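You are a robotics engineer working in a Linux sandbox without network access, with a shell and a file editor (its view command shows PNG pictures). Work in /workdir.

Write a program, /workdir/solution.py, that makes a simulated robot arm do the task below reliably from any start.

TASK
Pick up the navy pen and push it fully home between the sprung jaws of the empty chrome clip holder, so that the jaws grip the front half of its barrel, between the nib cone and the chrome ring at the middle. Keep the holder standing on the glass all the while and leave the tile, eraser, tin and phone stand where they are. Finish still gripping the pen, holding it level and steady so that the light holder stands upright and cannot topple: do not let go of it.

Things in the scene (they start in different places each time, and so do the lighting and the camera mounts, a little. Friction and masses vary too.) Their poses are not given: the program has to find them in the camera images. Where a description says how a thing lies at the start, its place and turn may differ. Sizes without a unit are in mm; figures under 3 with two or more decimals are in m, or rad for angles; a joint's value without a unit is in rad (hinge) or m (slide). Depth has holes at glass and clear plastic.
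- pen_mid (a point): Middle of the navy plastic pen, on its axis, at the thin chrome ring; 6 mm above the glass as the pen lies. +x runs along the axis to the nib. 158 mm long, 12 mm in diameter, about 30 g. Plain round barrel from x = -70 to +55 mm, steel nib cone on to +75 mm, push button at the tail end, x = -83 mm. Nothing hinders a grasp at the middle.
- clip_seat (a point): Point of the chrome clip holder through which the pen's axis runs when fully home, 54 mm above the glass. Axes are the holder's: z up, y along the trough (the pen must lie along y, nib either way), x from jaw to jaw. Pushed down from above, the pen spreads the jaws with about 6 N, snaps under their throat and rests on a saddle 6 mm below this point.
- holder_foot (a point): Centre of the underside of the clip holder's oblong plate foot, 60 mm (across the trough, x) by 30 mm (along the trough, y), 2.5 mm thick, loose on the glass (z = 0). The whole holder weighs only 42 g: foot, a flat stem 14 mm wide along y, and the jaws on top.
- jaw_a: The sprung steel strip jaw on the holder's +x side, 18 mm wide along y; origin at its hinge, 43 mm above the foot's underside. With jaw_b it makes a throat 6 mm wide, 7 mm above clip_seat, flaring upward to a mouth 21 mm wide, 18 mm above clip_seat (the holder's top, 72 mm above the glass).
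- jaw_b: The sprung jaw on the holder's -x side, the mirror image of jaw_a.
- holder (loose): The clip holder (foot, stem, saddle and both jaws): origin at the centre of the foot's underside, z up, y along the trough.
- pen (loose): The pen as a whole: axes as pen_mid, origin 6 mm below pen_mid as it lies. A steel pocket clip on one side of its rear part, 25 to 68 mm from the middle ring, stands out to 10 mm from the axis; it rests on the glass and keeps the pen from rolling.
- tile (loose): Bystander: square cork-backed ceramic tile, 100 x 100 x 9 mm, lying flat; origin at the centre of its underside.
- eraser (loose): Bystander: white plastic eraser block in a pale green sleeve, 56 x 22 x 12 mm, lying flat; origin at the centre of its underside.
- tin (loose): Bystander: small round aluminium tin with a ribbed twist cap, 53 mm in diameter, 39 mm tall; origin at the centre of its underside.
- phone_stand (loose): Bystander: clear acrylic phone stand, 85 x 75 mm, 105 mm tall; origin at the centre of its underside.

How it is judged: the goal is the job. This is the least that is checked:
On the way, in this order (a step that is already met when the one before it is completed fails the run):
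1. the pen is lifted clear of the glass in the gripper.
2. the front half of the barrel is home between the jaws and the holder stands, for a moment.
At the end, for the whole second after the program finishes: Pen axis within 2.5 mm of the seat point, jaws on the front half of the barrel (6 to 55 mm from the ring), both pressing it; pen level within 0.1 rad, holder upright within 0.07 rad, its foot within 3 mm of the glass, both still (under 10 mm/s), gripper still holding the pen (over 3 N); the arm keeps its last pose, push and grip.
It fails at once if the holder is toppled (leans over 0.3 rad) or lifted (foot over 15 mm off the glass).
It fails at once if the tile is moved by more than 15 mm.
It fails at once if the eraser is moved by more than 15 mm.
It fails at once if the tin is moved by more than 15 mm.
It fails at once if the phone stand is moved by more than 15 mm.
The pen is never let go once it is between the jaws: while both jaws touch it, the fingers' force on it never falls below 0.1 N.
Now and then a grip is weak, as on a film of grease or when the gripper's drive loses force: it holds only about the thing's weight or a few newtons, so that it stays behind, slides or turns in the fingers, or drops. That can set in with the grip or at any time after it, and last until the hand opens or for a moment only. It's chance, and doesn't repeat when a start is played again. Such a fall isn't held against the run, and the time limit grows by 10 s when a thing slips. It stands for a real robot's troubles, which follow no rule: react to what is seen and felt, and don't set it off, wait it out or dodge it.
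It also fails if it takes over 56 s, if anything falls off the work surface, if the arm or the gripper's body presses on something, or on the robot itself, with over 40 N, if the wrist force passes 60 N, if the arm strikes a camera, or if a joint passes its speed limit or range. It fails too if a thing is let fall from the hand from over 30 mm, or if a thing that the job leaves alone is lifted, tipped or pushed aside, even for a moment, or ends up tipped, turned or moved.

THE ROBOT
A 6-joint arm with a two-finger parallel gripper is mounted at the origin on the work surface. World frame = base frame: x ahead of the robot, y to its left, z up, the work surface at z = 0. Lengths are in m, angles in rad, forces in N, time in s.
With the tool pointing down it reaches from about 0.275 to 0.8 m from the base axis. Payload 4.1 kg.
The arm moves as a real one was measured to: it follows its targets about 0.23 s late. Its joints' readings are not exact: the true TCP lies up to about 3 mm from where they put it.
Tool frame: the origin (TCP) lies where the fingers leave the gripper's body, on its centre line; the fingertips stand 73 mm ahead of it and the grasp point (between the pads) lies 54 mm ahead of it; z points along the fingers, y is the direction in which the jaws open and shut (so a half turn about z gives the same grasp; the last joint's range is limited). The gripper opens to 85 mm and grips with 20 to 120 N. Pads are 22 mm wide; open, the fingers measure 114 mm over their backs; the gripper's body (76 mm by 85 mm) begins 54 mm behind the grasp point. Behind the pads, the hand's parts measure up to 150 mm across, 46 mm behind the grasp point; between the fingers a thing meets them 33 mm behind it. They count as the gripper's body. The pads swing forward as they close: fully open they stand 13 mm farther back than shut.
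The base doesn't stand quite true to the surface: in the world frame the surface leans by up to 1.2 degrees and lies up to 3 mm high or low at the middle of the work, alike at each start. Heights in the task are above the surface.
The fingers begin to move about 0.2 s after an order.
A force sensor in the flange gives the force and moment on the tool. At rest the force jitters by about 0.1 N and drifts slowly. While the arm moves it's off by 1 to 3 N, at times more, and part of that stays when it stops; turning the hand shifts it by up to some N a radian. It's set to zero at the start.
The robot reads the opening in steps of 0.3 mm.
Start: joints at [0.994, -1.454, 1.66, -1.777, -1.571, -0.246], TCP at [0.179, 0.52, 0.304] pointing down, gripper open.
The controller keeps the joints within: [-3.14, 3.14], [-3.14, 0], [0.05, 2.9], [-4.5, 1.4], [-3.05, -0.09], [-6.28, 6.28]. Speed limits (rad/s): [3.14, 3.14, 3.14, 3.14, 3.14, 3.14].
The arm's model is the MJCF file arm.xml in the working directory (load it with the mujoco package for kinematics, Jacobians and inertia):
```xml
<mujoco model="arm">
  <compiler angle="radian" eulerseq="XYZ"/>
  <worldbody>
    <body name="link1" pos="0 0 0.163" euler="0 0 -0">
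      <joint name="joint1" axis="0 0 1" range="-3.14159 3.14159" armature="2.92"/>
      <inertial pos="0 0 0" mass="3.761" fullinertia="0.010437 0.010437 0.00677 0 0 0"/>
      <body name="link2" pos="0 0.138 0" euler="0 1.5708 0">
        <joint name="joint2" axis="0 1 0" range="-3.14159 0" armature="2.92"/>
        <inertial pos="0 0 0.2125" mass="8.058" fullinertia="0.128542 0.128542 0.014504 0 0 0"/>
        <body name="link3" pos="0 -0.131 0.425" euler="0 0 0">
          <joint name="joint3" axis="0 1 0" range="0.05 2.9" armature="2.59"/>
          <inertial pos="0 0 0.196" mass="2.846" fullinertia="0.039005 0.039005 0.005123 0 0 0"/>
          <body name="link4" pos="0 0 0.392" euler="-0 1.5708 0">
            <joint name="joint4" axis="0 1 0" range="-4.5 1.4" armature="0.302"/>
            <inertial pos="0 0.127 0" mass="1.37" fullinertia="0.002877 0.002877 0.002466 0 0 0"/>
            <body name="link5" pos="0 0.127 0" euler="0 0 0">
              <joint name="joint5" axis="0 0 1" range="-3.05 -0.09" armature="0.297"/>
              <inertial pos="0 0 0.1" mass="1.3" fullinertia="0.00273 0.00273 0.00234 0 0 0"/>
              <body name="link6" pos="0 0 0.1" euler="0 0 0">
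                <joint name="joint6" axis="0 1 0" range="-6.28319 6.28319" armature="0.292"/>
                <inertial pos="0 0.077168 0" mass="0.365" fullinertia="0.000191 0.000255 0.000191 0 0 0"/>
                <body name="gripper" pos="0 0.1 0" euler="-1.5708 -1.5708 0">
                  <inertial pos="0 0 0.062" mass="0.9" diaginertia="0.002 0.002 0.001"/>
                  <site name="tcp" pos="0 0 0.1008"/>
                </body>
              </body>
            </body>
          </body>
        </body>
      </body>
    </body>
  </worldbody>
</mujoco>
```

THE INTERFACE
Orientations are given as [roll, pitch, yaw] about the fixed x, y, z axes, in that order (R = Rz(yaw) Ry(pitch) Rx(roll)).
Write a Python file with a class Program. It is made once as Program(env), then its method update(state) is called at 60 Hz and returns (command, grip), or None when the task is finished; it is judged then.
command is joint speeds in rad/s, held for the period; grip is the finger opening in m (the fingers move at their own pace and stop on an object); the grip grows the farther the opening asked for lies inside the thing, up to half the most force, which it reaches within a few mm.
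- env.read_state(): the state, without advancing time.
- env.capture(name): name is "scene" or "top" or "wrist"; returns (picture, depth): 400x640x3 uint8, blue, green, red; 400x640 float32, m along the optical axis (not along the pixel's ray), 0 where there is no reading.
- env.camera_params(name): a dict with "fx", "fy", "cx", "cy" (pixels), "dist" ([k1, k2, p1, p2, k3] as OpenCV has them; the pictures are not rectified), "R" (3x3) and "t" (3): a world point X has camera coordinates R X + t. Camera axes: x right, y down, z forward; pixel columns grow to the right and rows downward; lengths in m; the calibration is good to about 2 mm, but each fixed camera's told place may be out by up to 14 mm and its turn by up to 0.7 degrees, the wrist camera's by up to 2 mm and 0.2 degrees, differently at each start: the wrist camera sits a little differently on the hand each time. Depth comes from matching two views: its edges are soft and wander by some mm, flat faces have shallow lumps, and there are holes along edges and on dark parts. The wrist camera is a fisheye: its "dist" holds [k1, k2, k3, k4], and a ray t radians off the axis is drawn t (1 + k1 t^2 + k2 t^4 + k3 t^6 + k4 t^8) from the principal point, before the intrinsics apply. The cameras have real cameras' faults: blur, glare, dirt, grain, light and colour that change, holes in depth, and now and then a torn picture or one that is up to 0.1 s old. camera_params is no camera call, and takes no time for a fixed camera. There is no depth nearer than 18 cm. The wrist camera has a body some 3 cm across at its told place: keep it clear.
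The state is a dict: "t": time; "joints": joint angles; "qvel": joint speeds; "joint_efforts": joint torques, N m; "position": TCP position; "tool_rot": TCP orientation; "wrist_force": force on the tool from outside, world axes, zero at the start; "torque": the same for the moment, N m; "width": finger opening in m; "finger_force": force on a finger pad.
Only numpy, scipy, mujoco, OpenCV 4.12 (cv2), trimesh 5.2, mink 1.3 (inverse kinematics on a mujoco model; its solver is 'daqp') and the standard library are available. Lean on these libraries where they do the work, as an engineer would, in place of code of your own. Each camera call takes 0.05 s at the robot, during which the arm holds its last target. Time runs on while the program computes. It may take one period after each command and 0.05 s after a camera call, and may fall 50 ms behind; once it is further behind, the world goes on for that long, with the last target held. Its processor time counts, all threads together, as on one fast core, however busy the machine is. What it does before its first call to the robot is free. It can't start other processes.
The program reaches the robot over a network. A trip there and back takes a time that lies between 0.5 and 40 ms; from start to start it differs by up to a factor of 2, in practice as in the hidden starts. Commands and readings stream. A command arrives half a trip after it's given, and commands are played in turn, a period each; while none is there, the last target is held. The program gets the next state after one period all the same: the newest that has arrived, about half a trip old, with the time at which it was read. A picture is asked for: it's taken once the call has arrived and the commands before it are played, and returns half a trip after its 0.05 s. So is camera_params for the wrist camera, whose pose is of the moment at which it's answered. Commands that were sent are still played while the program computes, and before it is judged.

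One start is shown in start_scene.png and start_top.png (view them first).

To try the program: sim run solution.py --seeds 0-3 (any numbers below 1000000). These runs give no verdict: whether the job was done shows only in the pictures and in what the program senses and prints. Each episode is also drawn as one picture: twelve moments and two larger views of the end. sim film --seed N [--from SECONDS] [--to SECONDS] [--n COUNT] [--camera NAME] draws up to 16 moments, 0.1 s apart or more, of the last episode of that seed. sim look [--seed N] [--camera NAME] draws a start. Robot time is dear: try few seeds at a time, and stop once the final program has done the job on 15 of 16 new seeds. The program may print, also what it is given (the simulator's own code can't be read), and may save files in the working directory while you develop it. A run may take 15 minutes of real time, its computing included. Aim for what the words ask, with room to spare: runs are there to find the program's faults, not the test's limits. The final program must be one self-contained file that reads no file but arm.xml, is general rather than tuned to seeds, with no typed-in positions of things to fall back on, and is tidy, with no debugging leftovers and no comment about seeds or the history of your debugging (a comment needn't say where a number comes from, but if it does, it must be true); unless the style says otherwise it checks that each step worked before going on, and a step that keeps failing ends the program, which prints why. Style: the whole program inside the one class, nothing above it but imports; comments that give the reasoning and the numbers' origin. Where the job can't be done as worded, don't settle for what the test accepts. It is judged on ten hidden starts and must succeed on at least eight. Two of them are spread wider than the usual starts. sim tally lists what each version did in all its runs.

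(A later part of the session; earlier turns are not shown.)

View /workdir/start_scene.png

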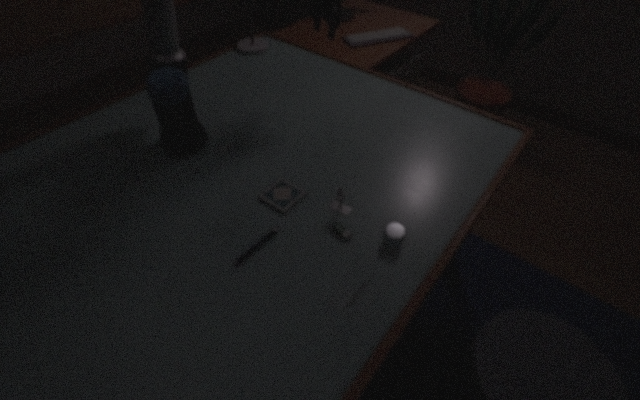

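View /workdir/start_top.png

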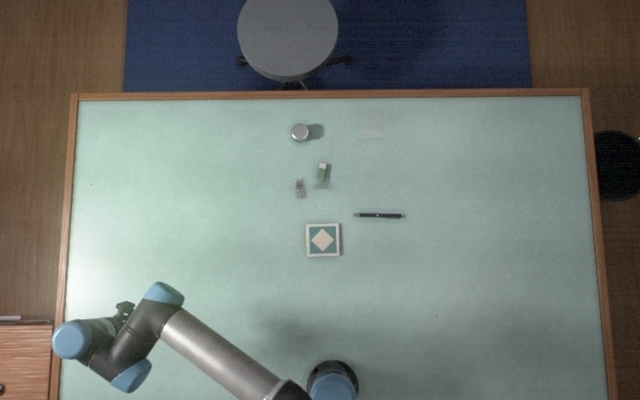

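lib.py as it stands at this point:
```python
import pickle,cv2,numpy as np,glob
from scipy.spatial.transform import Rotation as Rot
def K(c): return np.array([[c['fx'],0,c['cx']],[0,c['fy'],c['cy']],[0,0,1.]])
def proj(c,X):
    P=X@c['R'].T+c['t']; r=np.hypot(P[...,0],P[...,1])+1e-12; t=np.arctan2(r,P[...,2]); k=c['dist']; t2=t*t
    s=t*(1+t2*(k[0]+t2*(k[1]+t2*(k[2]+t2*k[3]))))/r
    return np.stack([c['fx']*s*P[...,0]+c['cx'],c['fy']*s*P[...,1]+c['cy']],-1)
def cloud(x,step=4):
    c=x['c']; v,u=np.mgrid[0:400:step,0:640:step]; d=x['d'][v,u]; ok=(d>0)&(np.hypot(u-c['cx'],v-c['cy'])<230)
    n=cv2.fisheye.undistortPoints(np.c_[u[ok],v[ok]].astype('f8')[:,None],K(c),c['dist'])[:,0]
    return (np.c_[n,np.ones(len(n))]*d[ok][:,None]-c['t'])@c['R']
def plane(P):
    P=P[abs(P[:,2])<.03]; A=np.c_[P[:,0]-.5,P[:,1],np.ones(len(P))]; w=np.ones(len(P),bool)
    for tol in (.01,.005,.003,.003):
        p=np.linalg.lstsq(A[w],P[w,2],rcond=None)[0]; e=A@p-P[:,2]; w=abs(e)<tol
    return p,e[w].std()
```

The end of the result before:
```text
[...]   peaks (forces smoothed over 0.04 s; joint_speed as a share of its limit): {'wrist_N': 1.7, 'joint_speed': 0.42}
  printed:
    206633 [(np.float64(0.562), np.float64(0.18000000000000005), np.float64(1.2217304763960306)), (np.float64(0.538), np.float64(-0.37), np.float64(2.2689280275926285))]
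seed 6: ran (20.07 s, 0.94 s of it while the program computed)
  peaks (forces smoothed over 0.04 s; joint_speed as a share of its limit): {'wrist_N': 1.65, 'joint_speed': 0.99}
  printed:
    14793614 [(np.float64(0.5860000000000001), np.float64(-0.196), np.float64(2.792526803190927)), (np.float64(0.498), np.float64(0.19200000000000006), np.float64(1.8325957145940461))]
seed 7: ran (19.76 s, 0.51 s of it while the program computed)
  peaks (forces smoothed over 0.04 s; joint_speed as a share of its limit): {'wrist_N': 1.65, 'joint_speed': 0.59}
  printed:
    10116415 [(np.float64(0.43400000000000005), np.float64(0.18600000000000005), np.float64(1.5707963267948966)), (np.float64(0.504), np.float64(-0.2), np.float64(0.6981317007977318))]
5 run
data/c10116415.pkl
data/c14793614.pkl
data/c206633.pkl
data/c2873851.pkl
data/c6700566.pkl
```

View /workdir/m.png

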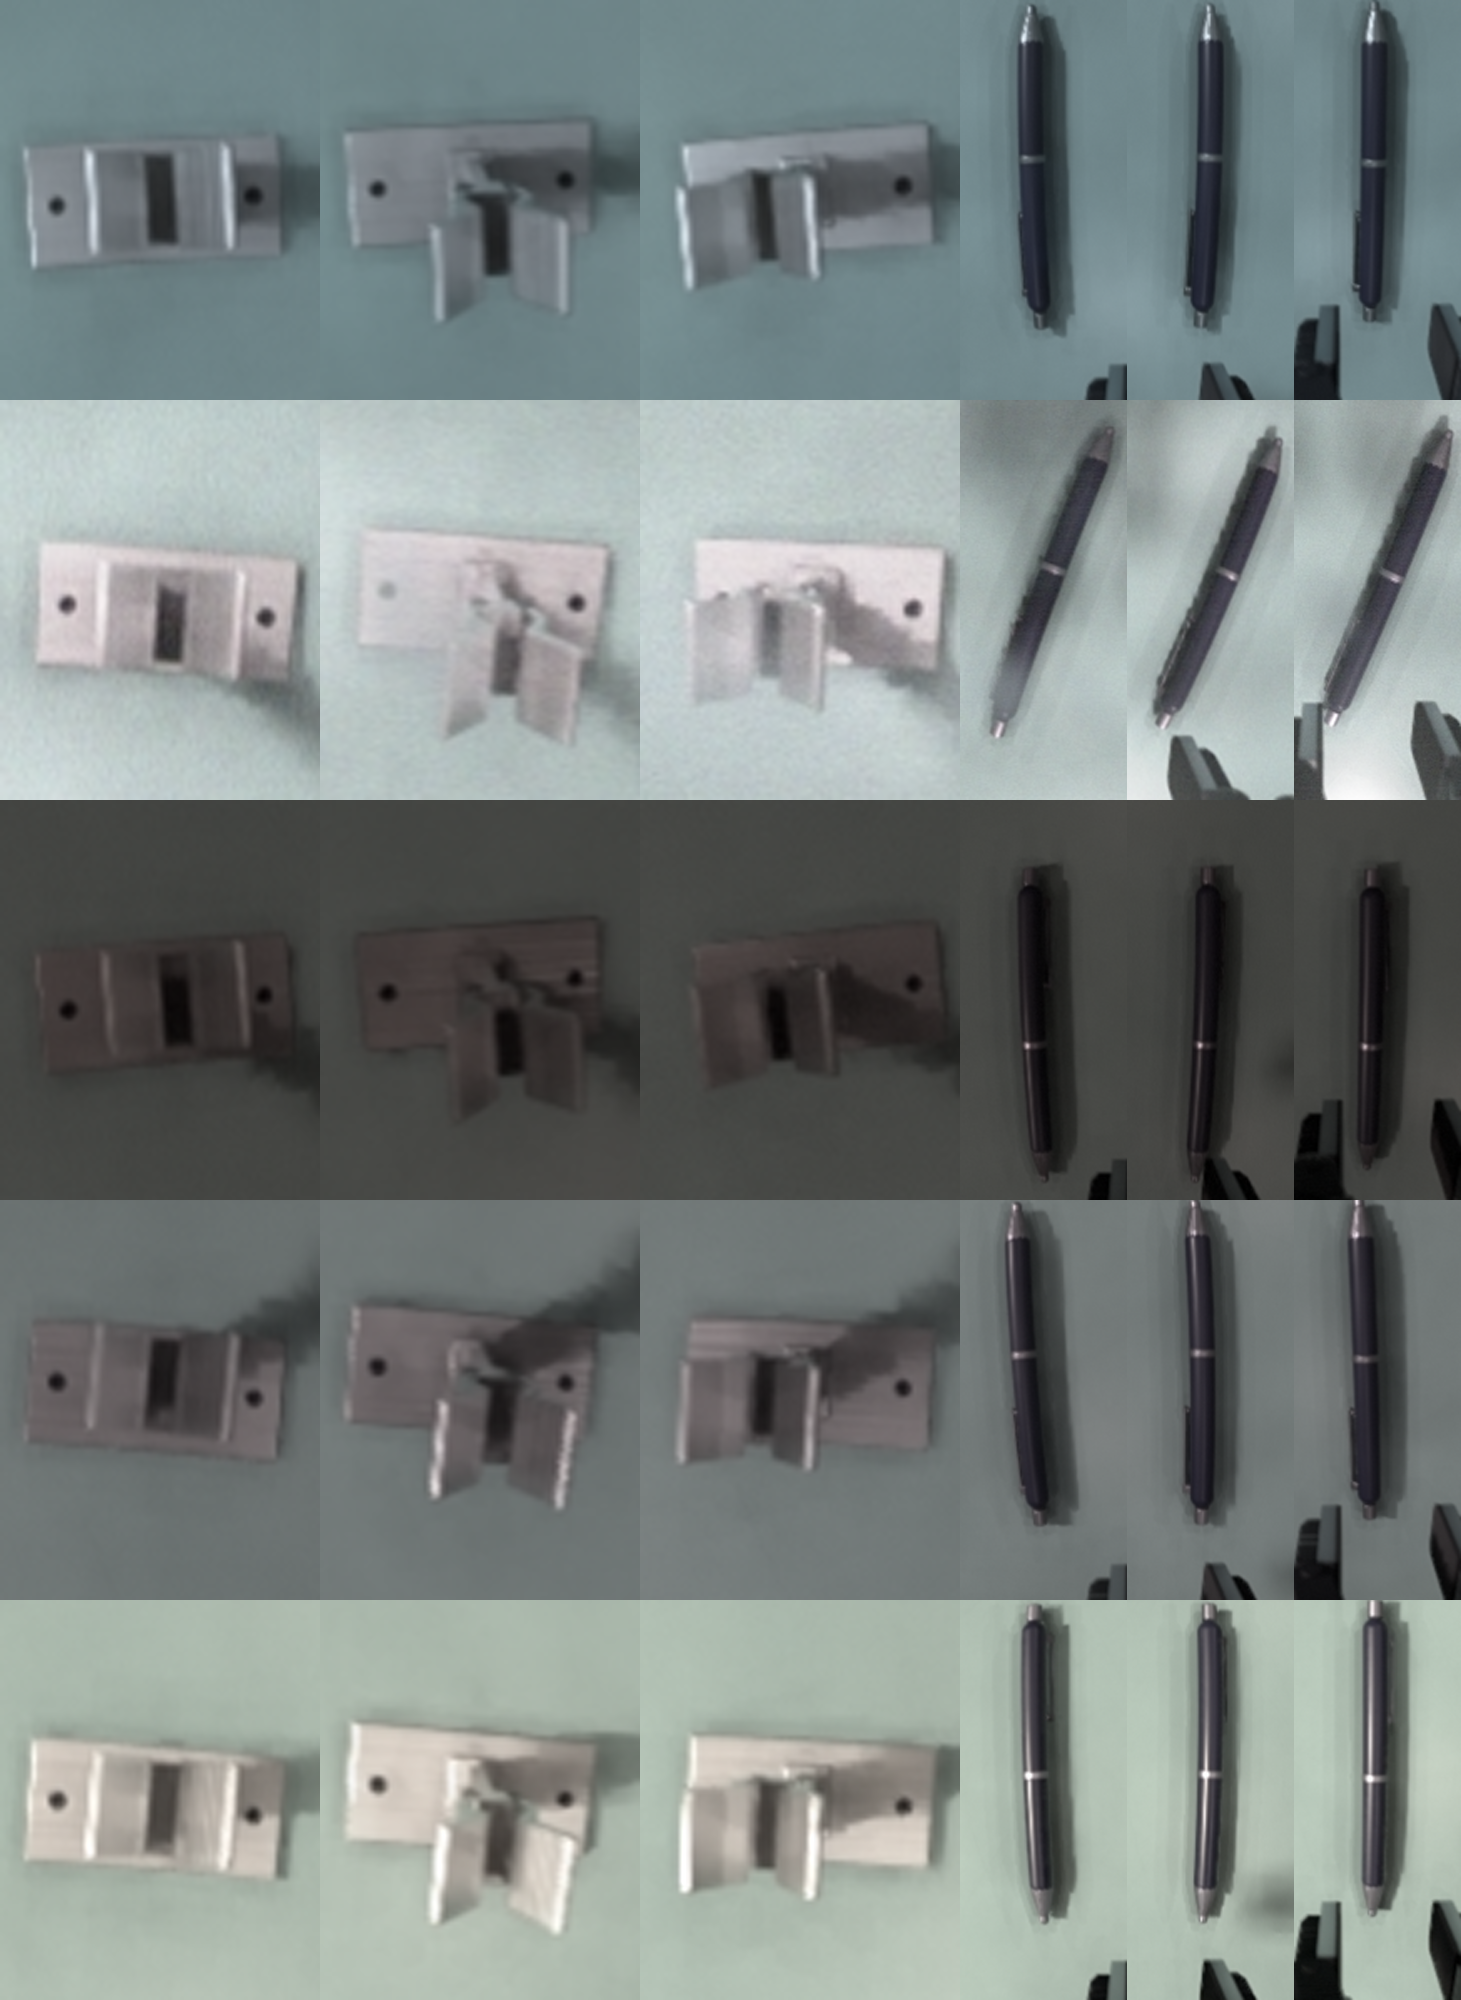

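```bash
cd /workdir; cat > solution.py <<'E'
from types import SimpleNamespace

import cv2
import mink
import mujoco
import numpy as np
from scipy import ndimage, optimize
from scipy.spatial.transform import Rotation


class Program:
    DT = 1 / 60
    TIP = 0.073
    PEN_RADIUS = 0.006
    CONE = 0.055
    FOOT_TOP = 0.0025
    SEAT = 0.054
    HOLE = 0.023
    GRID = 0.002
    GRID_ORIGIN = np.array([0.26, -0.52])
    GRID_SHAPE = (288, 520)

    class Failure(Exception):
        """A step could not be done."""

    def __init__(self, env):
        self.env = env
        cv2.setNumThreads(1)
        model = mujoco.MjModel.from_xml_path("arm.xml")
        self.arm = mink.Configuration(model)
        self.reach = mink.FrameTask("tcp", "site", position_cost=1.0, orientation_cost=0.5)
        self.limits = [mink.ConfigurationLimit(model),
                       mink.VelocityLimit(model, {f"joint{i}": 2.7 for i in range(1, 7)})]
        self.plane = np.zeros(3)
        self.opening = 0.032
        self.state = None
        self.steps = self.run()

    def update(self, state):
        self.state = state
        try:
            return next(self.steps), self.opening
        except StopIteration:
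            return None
        except self.Failure as why:
            print(f"Stopped at {state['t']:.1f} s: {why}")
            return None

    # ---- geometry

    @staticmethod
    def unit(v):
        return v / np.linalg.norm(v, axis=-1, keepdims=True)

    @property
    def up(self):
        return self.unit(np.array([-self.plane[0], -self.plane[1], 1.0]))

    def above(self, x, y, height):
        """The point at a height over the glass."""
        return np.stack(np.broadcast_arrays(x, y, self.plane[0] * x + self.plane[1] * y + self.plane[2] + height), -1)

    def height(self, point):
        return point[2] - self.above(point[0], point[1], 0.0)[2]

    def heading(self, yaw):
        """The direction along the glass that has this yaw."""
        d = np.array([np.cos(yaw), np.sin(yaw)])
        return self.unit(np.append(d, d @ self.plane[:2]))

    def hand_frame(self, yaw, pitch=0.0):
        """Tool axes: z into the glass, x along the yaw, then x raised by the pitch."""
        x = self.heading(yaw)
        level = np.column_stack([x, np.cross(-self.up, x), -self.up])
        return level @ Rotation.from_euler("y", pitch).as_matrix()

    def nearest_yaw(self, yaw, period=2 * np.pi):
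        """The equivalent yaw nearest the hand's, within 4.5 rad of zero for the last joint's sake."""
        options = yaw + period * np.arange(-4, 5)
        options = options[abs(options) < 4.5]
        return options[np.argmin(abs(options - self.yaw))]

    # ---- motion

    def step(self):
        """One period's joint speeds towards the wanted pose."""
        rotation = mink.SO3.from_matrix(self.hand_frame(self.yaw, self.pitch))
        self.reach.set_target(mink.SE3.from_rotation_and_translation(rotation, self.tcp))
        speeds = mink.solve_ik(self.arm, [self.reach], self.DT, "daqp", damping=1e-6, limits=self.limits)
        self.arm.integrate_inplace(speeds, self.DT)
        return speeds

    def wait(self, seconds):
        for _ in range(round(seconds / self.DT)):
            yield self.step()

    def move(self, tcp, yaw=None, pitch=0.0, speed=0.45, settle=True):
        """Straight minimum-jerk move. Its peak rates are 1.9 times the mean ones given here."""
        start = np.array([*self.tcp, self.yaw, self.pitch])
        change = np.array([*tcp, self.yaw if yaw is None else yaw, pitch]) - start
        distance = np.linalg.norm(change[:3])
        swing = np.arctan2(tcp[1], tcp[0]) - np.arctan2(start[1], start[0])
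        seconds = max(0.25, distance / speed, 1.5 * np.sqrt(distance), 4 * abs(change[4]),
                      (abs(change[3] - swing) + 0.3 * abs(swing)) / 1.3)
        for u in np.linspace(0, 1, round(seconds / self.DT) + 1)[1:]:
            pose = start + change * u ** 3 * (10 - 15 * u + 6 * u * u)
            self.tcp, self.yaw, self.pitch = pose[:3], pose[3], pose[4]
            yield self.step()
        if settle:
            yield from self.settle()

    def settle(self):
        """Wait until the lagging arm has arrived, and 0.1 s more since a picture may be that old."""
        for _ in range(90):
            if abs(self.state["joints"] - self.arm.q).max() < 1e-3:
                yield from self.wait(0.1)
                return
            yield self.step()
        raise self.Failure("the arm does not reach its target")

    def tool_pose(self):
        return self.state["position"], Rotation.from_euler("xyz", self.state["tool_rot"]).as_matrix()

    # ---- wrist camera

    def look(self, frames=3):
        """A view from the resting hand. The median of frames removes grain and torn pictures."""
        shots = [self.env.capture("wrist") for _ in range(frames)]
        view = SimpleNamespace(**self.env.camera_params("wrist"))
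        pictures = np.array([picture for picture, _ in shots], np.float32)
        view.picture = pictures.mean(0) if frames < 3 else (pictures.sum(0) - pictures.max(0) - pictures.min(0)) / (frames - 2)
        view.grey = view.picture.mean(2)
        view.depth = shots[-1][1]
        view.eye = -view.R.T @ view.t
        return view

    @staticmethod
    def project(view, points):
        """Pixels of world points, by the fisheye law of the task."""
        p = points @ view.R.T + view.t
        radius = np.hypot(p[..., 0], p[..., 1]) + 1e-12
        angle = np.arctan2(radius, p[..., 2])
        scale = angle * np.polyval([*view.dist[::-1], 1.0], angle ** 2) / radius
        return (p[..., :2] * scale[..., None] * (view.fx, view.fy) + (view.cx, view.cy)).astype(np.float32)

    def sample(self, view, image, points):
        """The image's values at a 2-D array of world points."""
        return cv2.remap(image, self.project(view, points), None, cv2.INTER_CUBIC, borderMode=cv2.BORDER_REPLICATE)

    @staticmethod
    def peak(values, positions, near=0.0, window=np.inf):
        """Place (between samples, by a parabola) and height of the highest value within a window."""
        i = 1 + np.argmax(np.where(abs(positions - near) <= window, values, -np.inf)[1:-1])
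        a, b, c = values[i - 1:i + 2]
        shift = np.clip(0.5 * (c - a) / max(2 * b - a - c, 1e-9), -0.5, 0.5)
        return positions[i] + shift * (positions[1] - positions[0]), b

    # ---- survey

    def fit_plane(self, views):
        clouds = []
        for view in views:
            v, u = np.mgrid[0:400:6, 0:640:6]
            depth = view.depth[v, u]
            ok = (depth > 0) & (np.hypot(u - view.cx, v - view.cy) < 230)
            matrix = np.array([[view.fx, 0, view.cx], [0, view.fy, view.cy], [0, 0, 1]])
            rays = cv2.fisheye.undistortPoints(np.stack([u[ok], v[ok]], -1)[None].astype(float), matrix, view.dist)[0]
            clouds.append((np.column_stack([rays, np.ones(len(rays))]) * depth[ok, None] - view.t) @ view.R)
        cloud = np.vstack(clouds)
        terms = np.column_stack([cloud[:, :2], np.ones(len(cloud))])
        plane = np.zeros(3)
        for band in (0.03, 0.01, 0.005, 0.003):
            near = abs(terms @ plane - cloud[:, 2]) < band
            if near.sum() < 500:
                raise self.Failure("the glass is not seen in the depth pictures")
            plane = np.linalg.lstsq(terms[near], cloud[near, 2], rcond=None)[0]
        return plane

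    def table_maps(self, view):
        """Redness and darkness, against the glass around, on a grid over the glass; NaN where unseen."""
        x, y = np.indices(self.GRID_SHAPE) * self.GRID + self.GRID_ORIGIN[:, None, None]
        pixels = self.project(view, self.above(x, y, 0.004))
        seen = (pixels[..., 1] > 2) & (pixels[..., 1] < 238) & (abs(pixels[..., 0] - view.cx) < 290)
        logs = np.log(cv2.remap(view.picture, pixels, None, cv2.INTER_LINEAR) + 8)
        maps = []
        for raw, full in ((logs[..., 2] - logs[..., 1], 0.06), (-logs[..., 1], 0.5)):
            coarse = raw[4::8, 4::8]
            nearest = ndimage.distance_transform_edt(~seen[4::8, 4::8], return_distances=False, return_indices=True)
            glass = cv2.resize(ndimage.median_filter(coarse[tuple(nearest)], 9), raw.shape[::-1])
            maps.append(np.where(seen, np.clip((raw - glass) / full, -1, 1), np.nan))
        return maps

    def find_bars(self, evidence, length, width, margin, turns, count):
        """Best (x, y, yaw, score) of a filled rectangle with a clear surround, on the table grid."""
        half = round((length / 2 + margin + 0.012) / self.GRID)
        i, j = np.mgrid[-half:half + 1, -half:half + 1] * self.GRID
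        yaws = np.arange(turns) * np.pi / turns
        scores = []
        for yaw in yaws:
            outside = np.maximum(abs(i * np.cos(yaw) + j * np.sin(yaw)) - length / 2,
                                 abs(j * np.cos(yaw) - i * np.sin(yaw)) - width / 2)
            body, surround = outside < 0, (outside > margin) & (outside < margin + 0.010)
            scores.append(cv2.filter2D(evidence, -1, np.float32(body / body.sum() - surround / surround.sum())))
        best = np.max(scores, 0)
        found = []
        for _ in range(count):
            row, column = np.unravel_index(best.argmax(), best.shape)
            turn = np.argmax([score[row, column] for score in scores])
            found.append((*(self.GRID_ORIGIN + self.GRID * np.array([row, column])), yaws[turn], best[row, column]))
            cv2.circle(best, (int(column), int(row)), round(0.7 * length / self.GRID), -1, -1)
        return found

    def outline_match(self, view, redness, x, y, yaw):
        """Correlation of a view's redness with the holder's outline as cast on the glass from that view."""
        outline = np.zeros(self.GRID_SHAPE, np.uint8)
        axes = np.array([self.heading(yaw), self.heading(yaw + np.pi / 2), self.up])
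        foot = self.above(x, y, 0.0)
        for across, along, low, high in ((0.030, 0.015, 0.0, 0.0025), (0.003, 0.007, 0.0, 0.045), (0.009, 0.009, 0.045, 0.072)):
            box = np.stack(np.meshgrid([-across, across], [-along, along], [low, high]), -1).reshape(-1, 3)
            rays = foot + box @ axes - view.eye
            cast = view.eye + rays * ((foot + 0.004 * self.up - view.eye) @ self.up / (rays @ self.up))[:, None]
            cells = np.round((cast[:, :2] - self.GRID_ORIGIN) / self.GRID)[:, ::-1].astype(np.int32)
            cv2.fillConvexPoly(outline, cv2.convexHull(cells), 1)
        region = (cv2.dilate(outline, np.ones((21, 21))) > 0) & np.isfinite(redness)
        if outline[region].sum() < 200:
            return 0.0
        return np.corrcoef(outline[region], redness[region])[0, 1]

    def candidates(self, views):
        """Likely poses of the pen and the holder, best first."""
        redness, darkness = np.array([self.table_maps(view) for view in views]).transpose(1, 0, 2, 3)
        red, dark = (np.float32(np.nansum(m, 0) / np.maximum(np.isfinite(m).sum(0), 1.5)) for m in (redness, darkness))
        pens = self.find_bars(np.maximum(dark, 0), 0.135, 0.012, 0.007, 30, 4)
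        holders = self.find_bars(abs(red) - 1.5 * np.maximum(-red, 0), 0.060, 0.030, 0.002, 18, 6)
        holders = [(x, y, yaw, np.mean([self.outline_match(v, r, x, y, yaw) for v, r in zip(views, redness)]))
                   for x, y, yaw, _ in holders]
        return pens, sorted(holders, key=lambda h: -h[3])

    # ---- holder

    def find_holes(self, view, foot, yaw, shift, turn):
        """The two screw holes nearest to what a foot pose predicts, as points on the foot's top; or None."""
        cell = 0.0005
        ticks = np.arange(-100, 101) * cell
        centre = foot + self.FOOT_TOP * self.up
        points = centre + ticks[:, None, None] * self.heading(yaw) + ticks[None, :, None] * np.cross(self.up, self.heading(yaw))
        patch = self.sample(view, view.grey, points)
        smooth = cv2.GaussianBlur(patch, (0, 0), 1.5)
        closed = cv2.morphologyEx(smooth, cv2.MORPH_CLOSE, cv2.getStructuringElement(cv2.MORPH_ELLIPSE, (15, 15)))
        dots = cv2.GaussianBlur(closed - smooth, (0, 0), 1.5)
        ring = np.uint8(abs(np.hypot(*np.mgrid[-8:9, -8:9]) - 7) < 0.7)
        contrast = (cv2.erode(smooth, ring) - smooth) / (closed + 8)
        spots = np.argwhere((dots == cv2.dilate(dots, np.ones((7, 7)))) & (contrast > 0.04))
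        best, best_score = None, 0.0
        for a in spots:
            for b in spots:
                span, middle = ticks[b] - ticks[a], (ticks[a] + ticks[b]) / 2
                score = contrast[tuple(a)] * contrast[tuple(b)]
                if (abs(np.linalg.norm(span) - 2 * self.HOLE) < 0.002 and abs(np.arctan2(span[1], span[0])) < turn
                        and np.linalg.norm(middle) < shift and score > best_score):
                    best, best_score = (a, b), score
        if best is None:
            return None
        holes = []
        for i, j in best:
            window = np.s_[max(i - 5, 0):i + 6, max(j - 5, 0):j + 6]
            weight = np.maximum(dots[window] - 0.5 * dots[i, j], 0)
            holes.append(np.tensordot(weight, points[window], 2) / weight.sum())
        return np.array(holes)

    def foot_from_holes(self, view, holes):
        """Foot and yaw. The holes' known spacing gives their range along the rays."""
        scale = 2 * self.HOLE / np.linalg.norm(holes[1] - holes[0])
        foot = view.eye + scale * (holes.mean(0) - view.eye) - self.FOOT_TOP * self.up
        return foot, np.arctan2(*(holes[1] - holes[0])[1::-1])

    # ---- pen

    def pen_axes(self, view, mid, axis):
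        """Unit vectors square to the pen's axis: towards the camera, and sideways."""
        side = self.unit(np.cross(axis, view.eye - mid))
        return np.cross(side, axis), side

    def pen_profile(self, view, mid, axis, along):
        """Brightness along the side of the barrel that faces the camera."""
        facing, side = self.pen_axes(view, mid, axis)
        around = np.linspace(-0.7, 0.7, 9)[:, None]
        skin = self.PEN_RADIUS * (np.cos(around) * facing + np.sin(around) * side)
        return np.log(np.maximum(self.sample(view, view.grey, mid + along[:, None, None] * axis + skin), 0) + 8).mean(1)

    def pen_sides(self, view, mid, axis, stations, window):
        """Sightings of the axis at each station, midway between the barrel's two edges."""
        _, side = self.pen_axes(view, mid, axis)
        across = np.arange(-80, 81) * 0.00025
        gap = round(self.PEN_RADIUS / 0.00025)
        sightings = []
        for s in stations:
            strip = mid + (s + np.linspace(-0.004, 0.004, 9))[:, None, None] * axis + across[:, None] * side
            profile = self.sample(view, view.grey, strip).mean(0)
            slope = ndimage.gaussian_filter1d(profile, 2, order=1)
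            edge = np.sqrt(np.maximum(slope, 0)), np.sqrt(np.maximum(-slope, 0))
            centre, _ = self.peak(np.roll(edge[0], -gap) + np.roll(edge[1], gap) + 0 * slope, across, 0, window)
            right, rise = self.peak(slope, across, centre + self.PEN_RADIUS, 0.001)
            left, fall = self.peak(-slope, across, centre - self.PEN_RADIUS, 0.001)
            if min(rise, fall) > 0.003 * (profile.mean() + 8):
                sightings.append((s, mid + s * axis + (left + right) / 2 * side, side, right - left))
        return sightings

    def pen_marks(self, view, mid, axis, window):
        """Sightings of the chrome ring, a bright line, and of the cone's base, a step from dark to bright."""
        along = np.arange(-80, 320) * 0.00025
        profile = self.pen_profile(view, mid, axis, along)
        _, side = self.pen_axes(view, mid, axis)
        ridge = ndimage.gaussian_filter1d(profile, 3) - ndimage.gaussian_filter1d(profile, 12)
        step = 10 * ndimage.gaussian_filter1d(profile, 3, order=1)
        sightings = []
        for s, response in ((0.0, ridge), (self.CONE, step)):
            place, strength = self.peak(response, along, s, window)
            point = mid + place * axis
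            if strength > 0.04:
                sightings.append((s, point, self.unit(np.cross(side, point - view.eye)), strength))
        return sightings
E
cat > t1.py <<'E'
from lib import *
from solution import *
import time
def mk(x):
    v=SimpleNamespace(**x['c']); v.picture=x['im'].astype('f4'); v.grey=v.picture.mean(2); v.depth=x['d']; v.eye=-v.R.T@v.t; return v
np.set_printoptions(precision=4,suppress=True,linewidth=200)
if __name__=='__main__':
  for f in sorted(glob.glob('data/s*'))+sorted(glob.glob('data/c*')):
    r=pickle.load(open(f,'rb')); P=Program(None)
    C='/c' in f
    if C: r=r[0]
    V=[mk(r[i]) for i in ((1,2,3) if C else (1,3))]
    t=time.time(); P.plane=P.fit_plane(V); pens,hs=P.candidates(V)
    print(f,round(time.time()-t,2),P.plane); print(' p',np.array(pens[:3]).round(3).tolist()); print(' h',np.array(hs[:3]).round(3).tolist())
    if C:
        x,y,a,_=hs[0]; H=[]
        for i in (4,5):
            v=mk(r[i]); h=P.find_holes(v,P.above(x,y,0),a,.012,.4)
            if h is None: print(None); continue
            ft,yw=P.foot_from_holes(v,h); print('   ',ft,round(yw,4),P.height(ft),np.linalg.norm(h[1]-h[0])); H.append((v.eye,h))
        if len(H)==2:
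            T=[]
            for k in (0,1):
                A=[np.eye(3)-np.outer(P.unit(h[k]-e),P.unit(h[k]-e)) for e,h in H]
                T.append(np.linalg.solve(sum(A),sum(a@e for a,(e,h) in zip(A,H))))
            print('    tri',np.linalg.norm(T[0]-T[1]),P.height((T[0]+T[1])/2)-.0025)
E
python t1.py
```

```text
Traceback (most recent call last):
  File "/workdir/t1.py", line 9, in <module>
    r=pickle.load(open(f,'rb')); P=Program(None)
                                   ~~~~~~~^^^^^^
  File "/workdir/solution.py", line 37, in __init__
    self.steps = self.run()
                 ^^^^^^^^
AttributeError: 'Program' object has no attribute 'run'
```

```bash
cd /workdir; sed -i 's/^import time$/import time\nProgram.run=lambda s:None/' t1.py; python t1.py
```

```text
data/s2150806.pkl 0.57 [0.0026 0.0215 0.0003]
 p [[0.526, -0.266, 0.314, 0.833], [0.518, 0.266, 1.571, 0.56], [0.742, 0.104, 1.676, 0.507]]
 h [[0.518, 0.296, 1.047, 0.575], [0.492, -0.276, 0.175, 0.413], [0.582, -0.25, 0.349, 0.361]]
data/s2150807.pkl 0.54 [0.0041 0.0194 0.0004]
 p [[0.442, 0.286, 0.314, 0.814], [0.724, 0.104, 1.676, 0.425], [0.628, -0.208, 1.571, 0.312]]
 h [[0.63, -0.162, 2.094, 0.935], [0.42, 0.004, 1.396, 0.306], [0.754, 0.138, 0.175, 0.238]]
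data/s2150808.pkl 0.54 [ 0.0027  0.0211 -0.003 ]
 p [[0.526, 0.22, 2.932, 0.841], [0.652, -0.27, 1.571, 0.326], [0.626, -0.018, 0.419, 0.319]]
 h [[0.654, -0.212, 1.396, 0.906], [0.66, 0.006, 1.92, 0.398], [0.418, -0.014, 1.396, 0.332]]
data/s2150884.pkl 0.54 [0.004  0.0203 0.0003]
 p [[0.536, -0.364, 2.304, 0.843], [0.54, 0.154, 0.838, 0.517], [0.672, 0.05, 1.152, 0.404]]
 h [[0.562, 0.178, 1.222, 0.911], [0.728, 0.102, 0.0, 0.353], [0.56, -0.392, 2.443, 0.309]]
data/s2150886.pkl 0.54 [0.0026 0.0213 0.004 ]
 p [[0.502, 0.178, 1.78, 0.78], [0.45, 0.004, 1.152, 0.561], [0.614, -0.234, 2.094, 0.327]]
 h [[0.586, -0.194, 2.793, 0.84], [0.404, 0.018, 1.571, 0.272], [0.762, 0.162, 0.0, 0.247]]
data/s2150890.pkl 0.57 [ 0.0032  0.0193 -0.0004]
 p [[0.452, 0.176, 2.094, 0.878], [0.698, 0.072, 1.99, 0.373], [0.414, -0.01, 1.257, 0.339]]
 h [[0.486, -0.262, 2.618, 0.84], [0.626, 0.036, 1.571, 0.417], [0.722, 0.106, 0.0, 0.389]]
data/s2150958.pkl 0.56 [ 0.0062  0.0203 -0.0002]
 p [[0.47, -0.21, 0.628, 0.928], [0.564, 0.24, 1.257, 0.438], [0.694, 0.048, 1.466, 0.406]]
 h [[0.578, 0.268, 1.92, 0.903], [0.728, 0.07, 0.0, 0.575], [0.46, 0.02, 2.618, 0.307]]
data/s2150971.pkl 0.58 [0.0038 0.0217 0.0038]
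 p [[0.536, 0.272, 2.932, 0.922], [0.704, 0.026, 1.885, 0.392], [0.458, -0.054, 0.105, 0.366]]
 h [[0.48, -0.332, 1.222, 0.896], [0.726, 0.062, 0.0, 0.516], [0.464, -0.372, 1.222, 0.48]]
data/c10116415.pkl 0.58 [0.0017 0.0202 0.0041]
 p [[0.51, -0.192, 0.733, 0.871], [0.762, 0.06, 1.78, 0.444], [0.432, 0.166, 1.78, 0.431]]
 h [[0.434, 0.186, 1.571, 0.84], [0.438, 0.014, 1.047, 0.287], [0.418, -0.038, 2.793, 0.218]]
    [0.4341 0.1872 0.0045] 1.6208 -0.00409002587299021 0.04525610564809762
    [0.4341 0.1868 0.0056] 1.6209 -0.002991663908964116 0.045452521347358416
    tri 0.04581575603418668 -0.0025679658966732562
data/c14793614.pkl 0.57 [0.0027 0.0214 0.004 ]
 p [[0.5, 0.184, 1.78, 0.779], [0.444, -0.01, 1.152, 0.473], [0.614, -0.234, 2.094, 0.304]]
 h [[0.586, -0.194, 2.793, 0.852], [0.762, 0.164, 0.175, 0.407], [0.63, 0.024, 1.571, 0.355]]
    [ 0.5867 -0.1987  0.0011] 2.7259 -0.0002472745252436745 0.04595417672535298
    [ 0.5867 -0.1986  0.001 ] 2.727 -0.00043863755435591574 0.045918346877745195
    tri 0.04612985782950799 -0.0009650069554477405
data/c206633.pkl 0.57 [0.004  0.0203 0.0004]
 p [[0.536, -0.364, 2.304, 0.837], [0.54, 0.154, 0.838, 0.482], [0.672, 0.05, 1.152, 0.404]]
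 h [[0.562, 0.178, 1.396, 0.909], [0.728, 0.1, 0.0, 0.339], [0.56, -0.392, 2.443, 0.319]]
    [0.5612 0.1788 0.0049] 1.3017 -0.0013209145634978086 0.0457591977193908
    [0.5614 0.1786 0.0058] 1.3038 -0.0004202334978809898 0.04592306366423337
    tri 0.046116818887838716 -0.0014269855498243752
data/c2873851.pkl 0.56 [ 0.0028  0.0216 -0.0001]
 p [[0.528, -0.266, 0.314, 0.84], [0.518, 0.272, 1.571, 0.545], [0.742, 0.112, 1.676, 0.457]]
 h [[0.518, 0.298, 1.047, 0.62], [0.492, -0.276, 0.175, 0.417], [0.582, -0.25, 0.349, 0.386]]
    [0.5208 0.2976 0.0089] 0.9634 0.0010080321728050887 0.04618479057279596
    [0.5207 0.2974 0.0087] 0.9618 0.0008825555267882538 0.04616162204162953
    tri 0.04596327979008989 0.0010689160587245895
data/c6700566.pkl 0.57 [ 0.0027  0.0212 -0.0032]
 p [[0.526, 0.22, 2.932, 0.849], [0.404, -0.068, 2.827, 0.356], [0.652, -0.276, 1.571, 0.333]]
 h [[0.654, -0.212, 1.396, 0.91], [0.66, 0.006, 1.92, 0.402], [0.418, -0.014, 2.793, 0.263]]
    [ 0.6547 -0.2126 -0.0044] 1.3178 0.0015742931539877505 0.0462857064773277
    [ 0.6545 -0.2129 -0.0024] 1.3196 0.003544292919687823 0.04664907760773468
    tri 0.045680727226360185 0.004245811883350851
```

```bash
cd /workdir; cat >> solution.py <<'E'

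    def fit_pen(self, sightings, mid, axis, stiffness):
        """The (mid, axis) that best meets the sightings, each a plane in which a station lies.

        The stiffness ties the pen's height and its pitch to their given values.
        """
        stations, points, normals = (np.array([sighting[k] for sighting in sightings]) for k in range(3))
        side = self.unit(np.cross(self.up, axis))
        lift = np.cross(axis, side)

        def posed(p):
            return mid + p[0] * axis + p[1] * side + p[2] * lift, self.unit(axis + p[3] * side + p[4] * lift)

        def misses(p):
            m, a = posed(p)
            off = ((m + stations[:, None] * a - points) * normals).sum(1)
            return np.append(off, p * (1e-3, 1e-3, stiffness, 1e-4, 0.05 * stiffness))

        fit = optimize.least_squares(misses, np.zeros(5), loss="cauchy", f_scale=0.0004, x_scale=(1, 1, 1, 20, 20))
        return *posed(fit.x), np.sum(abs(fit.fun[:len(sightings)]) < 0.0008)

    def locate_pen(self, views, x, y, yaw):
        """Mid point and nib direction of a lying pen near a rough pose; or None if it is no pen."""
        mid, axis = self.above(x, y, self.PEN_RADIUS), self.heading(yaw)
        for window in (0.012, 0.003):
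            sides = [s for view in views for s in self.pen_sides(view, mid, axis, np.arange(-0.048, 0.05, 0.012), window)]
            if len(sides) < 6:
                return None
            mid, axis, _ = self.fit_pen(sides, mid, axis, 0.1)
        along = np.arange(-260, 261) * 0.0005
        options = []
        for direction in (axis, -axis):
            profile = np.mean([self.pen_profile(view, mid, direction, along) for view in views], 0)
            ridge = ndimage.gaussian_filter1d(profile, 2) - ndimage.gaussian_filter1d(profile, 8)
            step = 5 * ndimage.gaussian_filter1d(profile, 3, order=1)
            ring, cone, tail = (np.sqrt(np.maximum(np.interp(along + s, along, response), 0))
                                for s, response in ((0, ridge), (self.CONE, step), (-0.076, -step)))
            place, score = self.peak(ring + cone + tail, along, 0, 0.045)
            options.append((score, mid + place * direction, direction))
        (other, _, _), (score, mid, axis) = sorted(options, key=lambda option: option[0])
        print('dirscore',round(score,2),round(other,2))
        for window in (0.003, 0.002):
            marks = [s for view in views for s in self.pen_marks(view, mid, axis, window)]
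            sides = [s for view in views for s in self.pen_sides(view, mid, axis, np.arange(-0.060, 0.05, 0.012), window)]
            if len(marks) <= len(views) or len(sides) < 6:
                return None
            mid, axis, agreeing = self.fit_pen(marks + sides, mid, axis, 0.03)
        print(agreeing,len(sides),[(s[0],round(float((s[1]-mid)@axis-s[0])*1000,2),round(float(s[3]),2)) for s in marks],np.median([s[3] for s in sides]))
        return (mid, axis) if agreeing >= 6 * len(views) else None
E
cat > t2.py <<'E'
from t1 import *
for f in sorted(glob.glob('data/c*')):
    r=pickle.load(open(f,'rb'))[0]; P=Program(None)
    V=[mk(r[i]) for i in (1,2,3)]
    P.plane=P.fit_plane(V); pens,hs=P.candidates(V); print(f)
    for ii in ((7,8),(7,9),(8,9),(1,2,3)):
        t=time.time();o=P.locate_pen([mk(r[i]) for i in ii],*pens[0][:3])
        print('   ',o, o and P.height(o[0]), o and o[1]@P.up,round(time.time()-t,3))
    print('false',P.locate_pen(V,*pens[1][:3]))
E
python t2.py
```

```text
data/c10116415.pkl
dirscore 1.6 1.0
24 20 [(0.0, 0.07, 0.34), (0.055, -0.58, 0.72), (0.0, 0.37, 0.36), (0.055, -0.16, 0.76)] 0.011631011886987836
    (array([ 0.5177, -0.1841,  0.0052]), array([0.7715, 0.6361, 0.0077])) 0.003932734678447706 -0.006474966028410087 0.051
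dirscore 1.5 0.97
22 20 [(0.0, 0.11, 0.34), (0.055, -0.18, 0.71), (0.0, 0.6, 0.36), (0.055, -0.17, 0.8)] 0.011400294078048318
    (array([ 0.5176, -0.1844,  0.0063]), array([ 0.7666,  0.6413, -0.0319])) 0.005009447933786818 -0.046109555812199374 0.048
dirscore 1.84 1.23
23 20 [(0.0, 0.11, 0.36), (0.055, -0.12, 0.77), (0.0, -0.04, 0.36), (0.055, -0.51, 0.8)] 0.011704152341932058
    (array([ 0.5178, -0.1839,  0.0047]), array([ 0.7781,  0.628 , -0.0126])) 0.0034298556681888804 -0.026543194228974134 0.05
dirscore 1.48 0.96
35 30 [(0.0, 1.27, 0.37), (0.055, 0.02, 0.6), (0.0, 0.68, 0.34), (0.055, -0.2, 0.66), (0.0, 0.04, 0.34), (0.055, -0.69, 0.75)] 0.011572863403707744
    (array([ 0.5182, -0.1833,  0.0052]), array([0.7705, 0.6375, 0.0037])) 0.0038724622487863116 -0.010490994372711167 0.063
dirscore 0.42 0.35
false None
data/c14793614.pkl
dirscore 1.57 0.98
23 19 [(0.0, -0.0, 0.35), (0.055, -0.09, 0.61), (0.0, 0.01, 0.37), (0.055, 0.1, 0.67)] 0.011829460099339485
    (array([0.5017, 0.1773, 0.0129]), array([ 0.2375, -0.9713, -0.016 ])) 0.0036971573303008678 0.004078095031150962 0.046
dirscore 1.53 1.03
24 20 [(0.0, -0.13, 0.35), (0.055, -0.17, 0.61), (0.0, 0.12, 0.35), (0.055, 0.16, 0.66)] 0.011825464949535671
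    (array([0.5017, 0.1772, 0.0131]), array([ 0.2375, -0.9711, -0.0232])) 0.003933810375939394 -0.003077114452576072 0.049
dirscore 1.65 1.05
23 19 [(0.0, -0.06, 0.37), (0.055, -0.07, 0.67), (0.0, -0.03, 0.35), (0.055, 0.12, 0.67)] 0.011708149753510953
    (array([0.5014, 0.177 , 0.012 ]), array([ 0.2448, -0.9696,  0.0038])) 0.002800807842621291 0.023815230276242803 0.049
dirscore 1.39 1.06
34 29 [(0.0, 0.02, 0.41), (0.055, 0.06, 0.58), (0.0, -0.63, 0.15), (0.055, 0.73, 0.11), (0.0, -2.12, 0.22), (0.055, -0.02, 0.49)] 0.012219699255190791
    (array([0.5005, 0.1779, 0.0117]), array([ 0.2418, -0.9702,  0.0172])) 0.0025163434116772156 0.037250213084110396 0.091
dirscore 0.48 0.46
false None
data/c206633.pkl
dirscore 1.72 1.04
24 20 [(0.0, 0.11, 0.47), (0.055, -0.17, 0.62), (0.0, 0.27, 0.46), (0.055, -0.17, 0.62)] 0.011699209940619766
    (array([ 0.5282, -0.3527,  0.0005]), array([-0.6381,  0.7699,  0.0136])) 0.005119609105286551 0.0005306366684894294 0.041
dirscore 1.75 1.07
24 20 [(0.0, 0.1, 0.47), (0.055, -0.18, 0.62), (0.0, 0.21, 0.46), (0.055, -0.19, 0.56)] 0.011673418129794298
    (array([ 0.5282, -0.3527,  0.0007]), array([-0.6377,  0.7702,  0.0075])) 0.005338515804008262 -0.005609073011132989 0.043
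dirscore 1.84 1.18
24 20 [(0.0, -0.01, 0.46), (0.055, -0.07, 0.63), (0.0, -0.01, 0.47), (0.055, 0.06, 0.57)] 0.01165641918219626
    (array([ 0.5281, -0.3525,  0.0003]), array([-0.6434,  0.7656,  0.0009])) 0.00495152278503538 -0.012090923810756599 0.069
dirscore 1.63 1.13
34 30 [(0.0, 1.17, 0.32), (0.055, 1.39, 0.61), (0.0, -0.01, 0.4), (0.055, -0.07, 0.8), (0.0, 0.04, 0.42), (0.055, -0.79, 0.99)] 0.011571882096584886
    (array([ 0.5276, -0.3515, -0.0006]), array([-0.6354,  0.7718,  0.0247])) 0.004045581942096473 0.011571248788469152 0.131
dirscore 0.49 0.43
false None
data/c2873851.pkl
dirscore 1.51 0.94
21 19 [(0.0, 0.05, 0.42), (0.055, -0.33, 0.75), (0.0, 0.2, 0.39), (0.055, -0.11, 0.74)] 0.011674634337425232
    (array([ 0.5401, -0.2594,  0.0045]), array([ 0.9549,  0.2967, -0.0076])) 0.008691978704155407 -0.016682734333923383 0.131
dirscore 1.52 0.91
22 20 [(0.0, 0.01, 0.41), (0.055, 0.04, 0.76), (0.0, 0.29, 0.39), (0.055, -0.1, 0.83)] 0.011607457593083383
    (array([ 0.54  , -0.2596,  0.0049]), array([ 0.9534,  0.3006, -0.0253])) 0.009087398899700668 -0.034501022438317284 0.157
dirscore 1.61 1.04
19 18 [(0.0, 0.15, 0.4), (0.055, -0.13, 0.76), (0.0, -0.04, 0.39), (0.055, -0.28, 0.83)] 0.011636136098764838
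    (array([ 0.5403, -0.2596,  0.0035]), array([0.9537, 0.3006, 0.0069])) 0.00760634874733288 -0.0023207647672955833 0.127
dirscore 1.6 1.01
36 30 [(0.0, 0.48, 0.39), (0.055, -0.47, 0.76), (0.0, 0.5, 0.32), (0.055, -0.55, 0.68), (0.0, 0.25, 0.38), (0.055, -0.23, 0.77)] 0.01173578997887671
    (array([ 0.5398, -0.2589,  0.0023]), array([0.9577, 0.2878, 0.0005])) 0.006404110258493612 -0.008401125108749666 0.126
dirscore 0.63 0.59
false None
data/c6700566.pkl
dirscore 1.11 1.01
    None None None 0.049
dirscore 1.39 0.91
24 20 [(0.0, 0.36, 0.28), (0.055, -0.23, 0.44), (0.0, 0.01, 0.24), (0.055, -0.07, 0.38)] 0.011466584471985699
    (array([0.525 , 0.2194, 0.0129]), array([-0.9856,  0.1664, -0.0287])) 0.010076977835013696 -0.029509397596720704 0.043
dirscore 1.27 0.94
13 20 [(0.0, 0.16, 0.3), (0.055, 0.06, 0.67), (0.0, 0.11, 0.32), (0.055, 0.12, 0.63)] 0.011289614588487894
    (array([0.525 , 0.2215, 0.0121]), array([-0.974 ,  0.2233, -0.0374])) 0.009208509605293836 -0.039490167684447845 0.05
dirscore 1.22 0.97
21 27 [(0.0, 0.21, 0.21), (0.055, -1.47, 0.4), (0.0, -0.06, 0.25), (0.055, -1.79, 0.64), (0.0, 0.15, 0.18), (0.055, -1.74, 0.53)] 0.011803300421684981
    (array([0.5238, 0.2196, 0.0137]), array([-0.9835,  0.1761,  0.0412])) 0.010863543955737106 0.04014913730349926 0.065
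dirscore 0.46 0.43
false None
```

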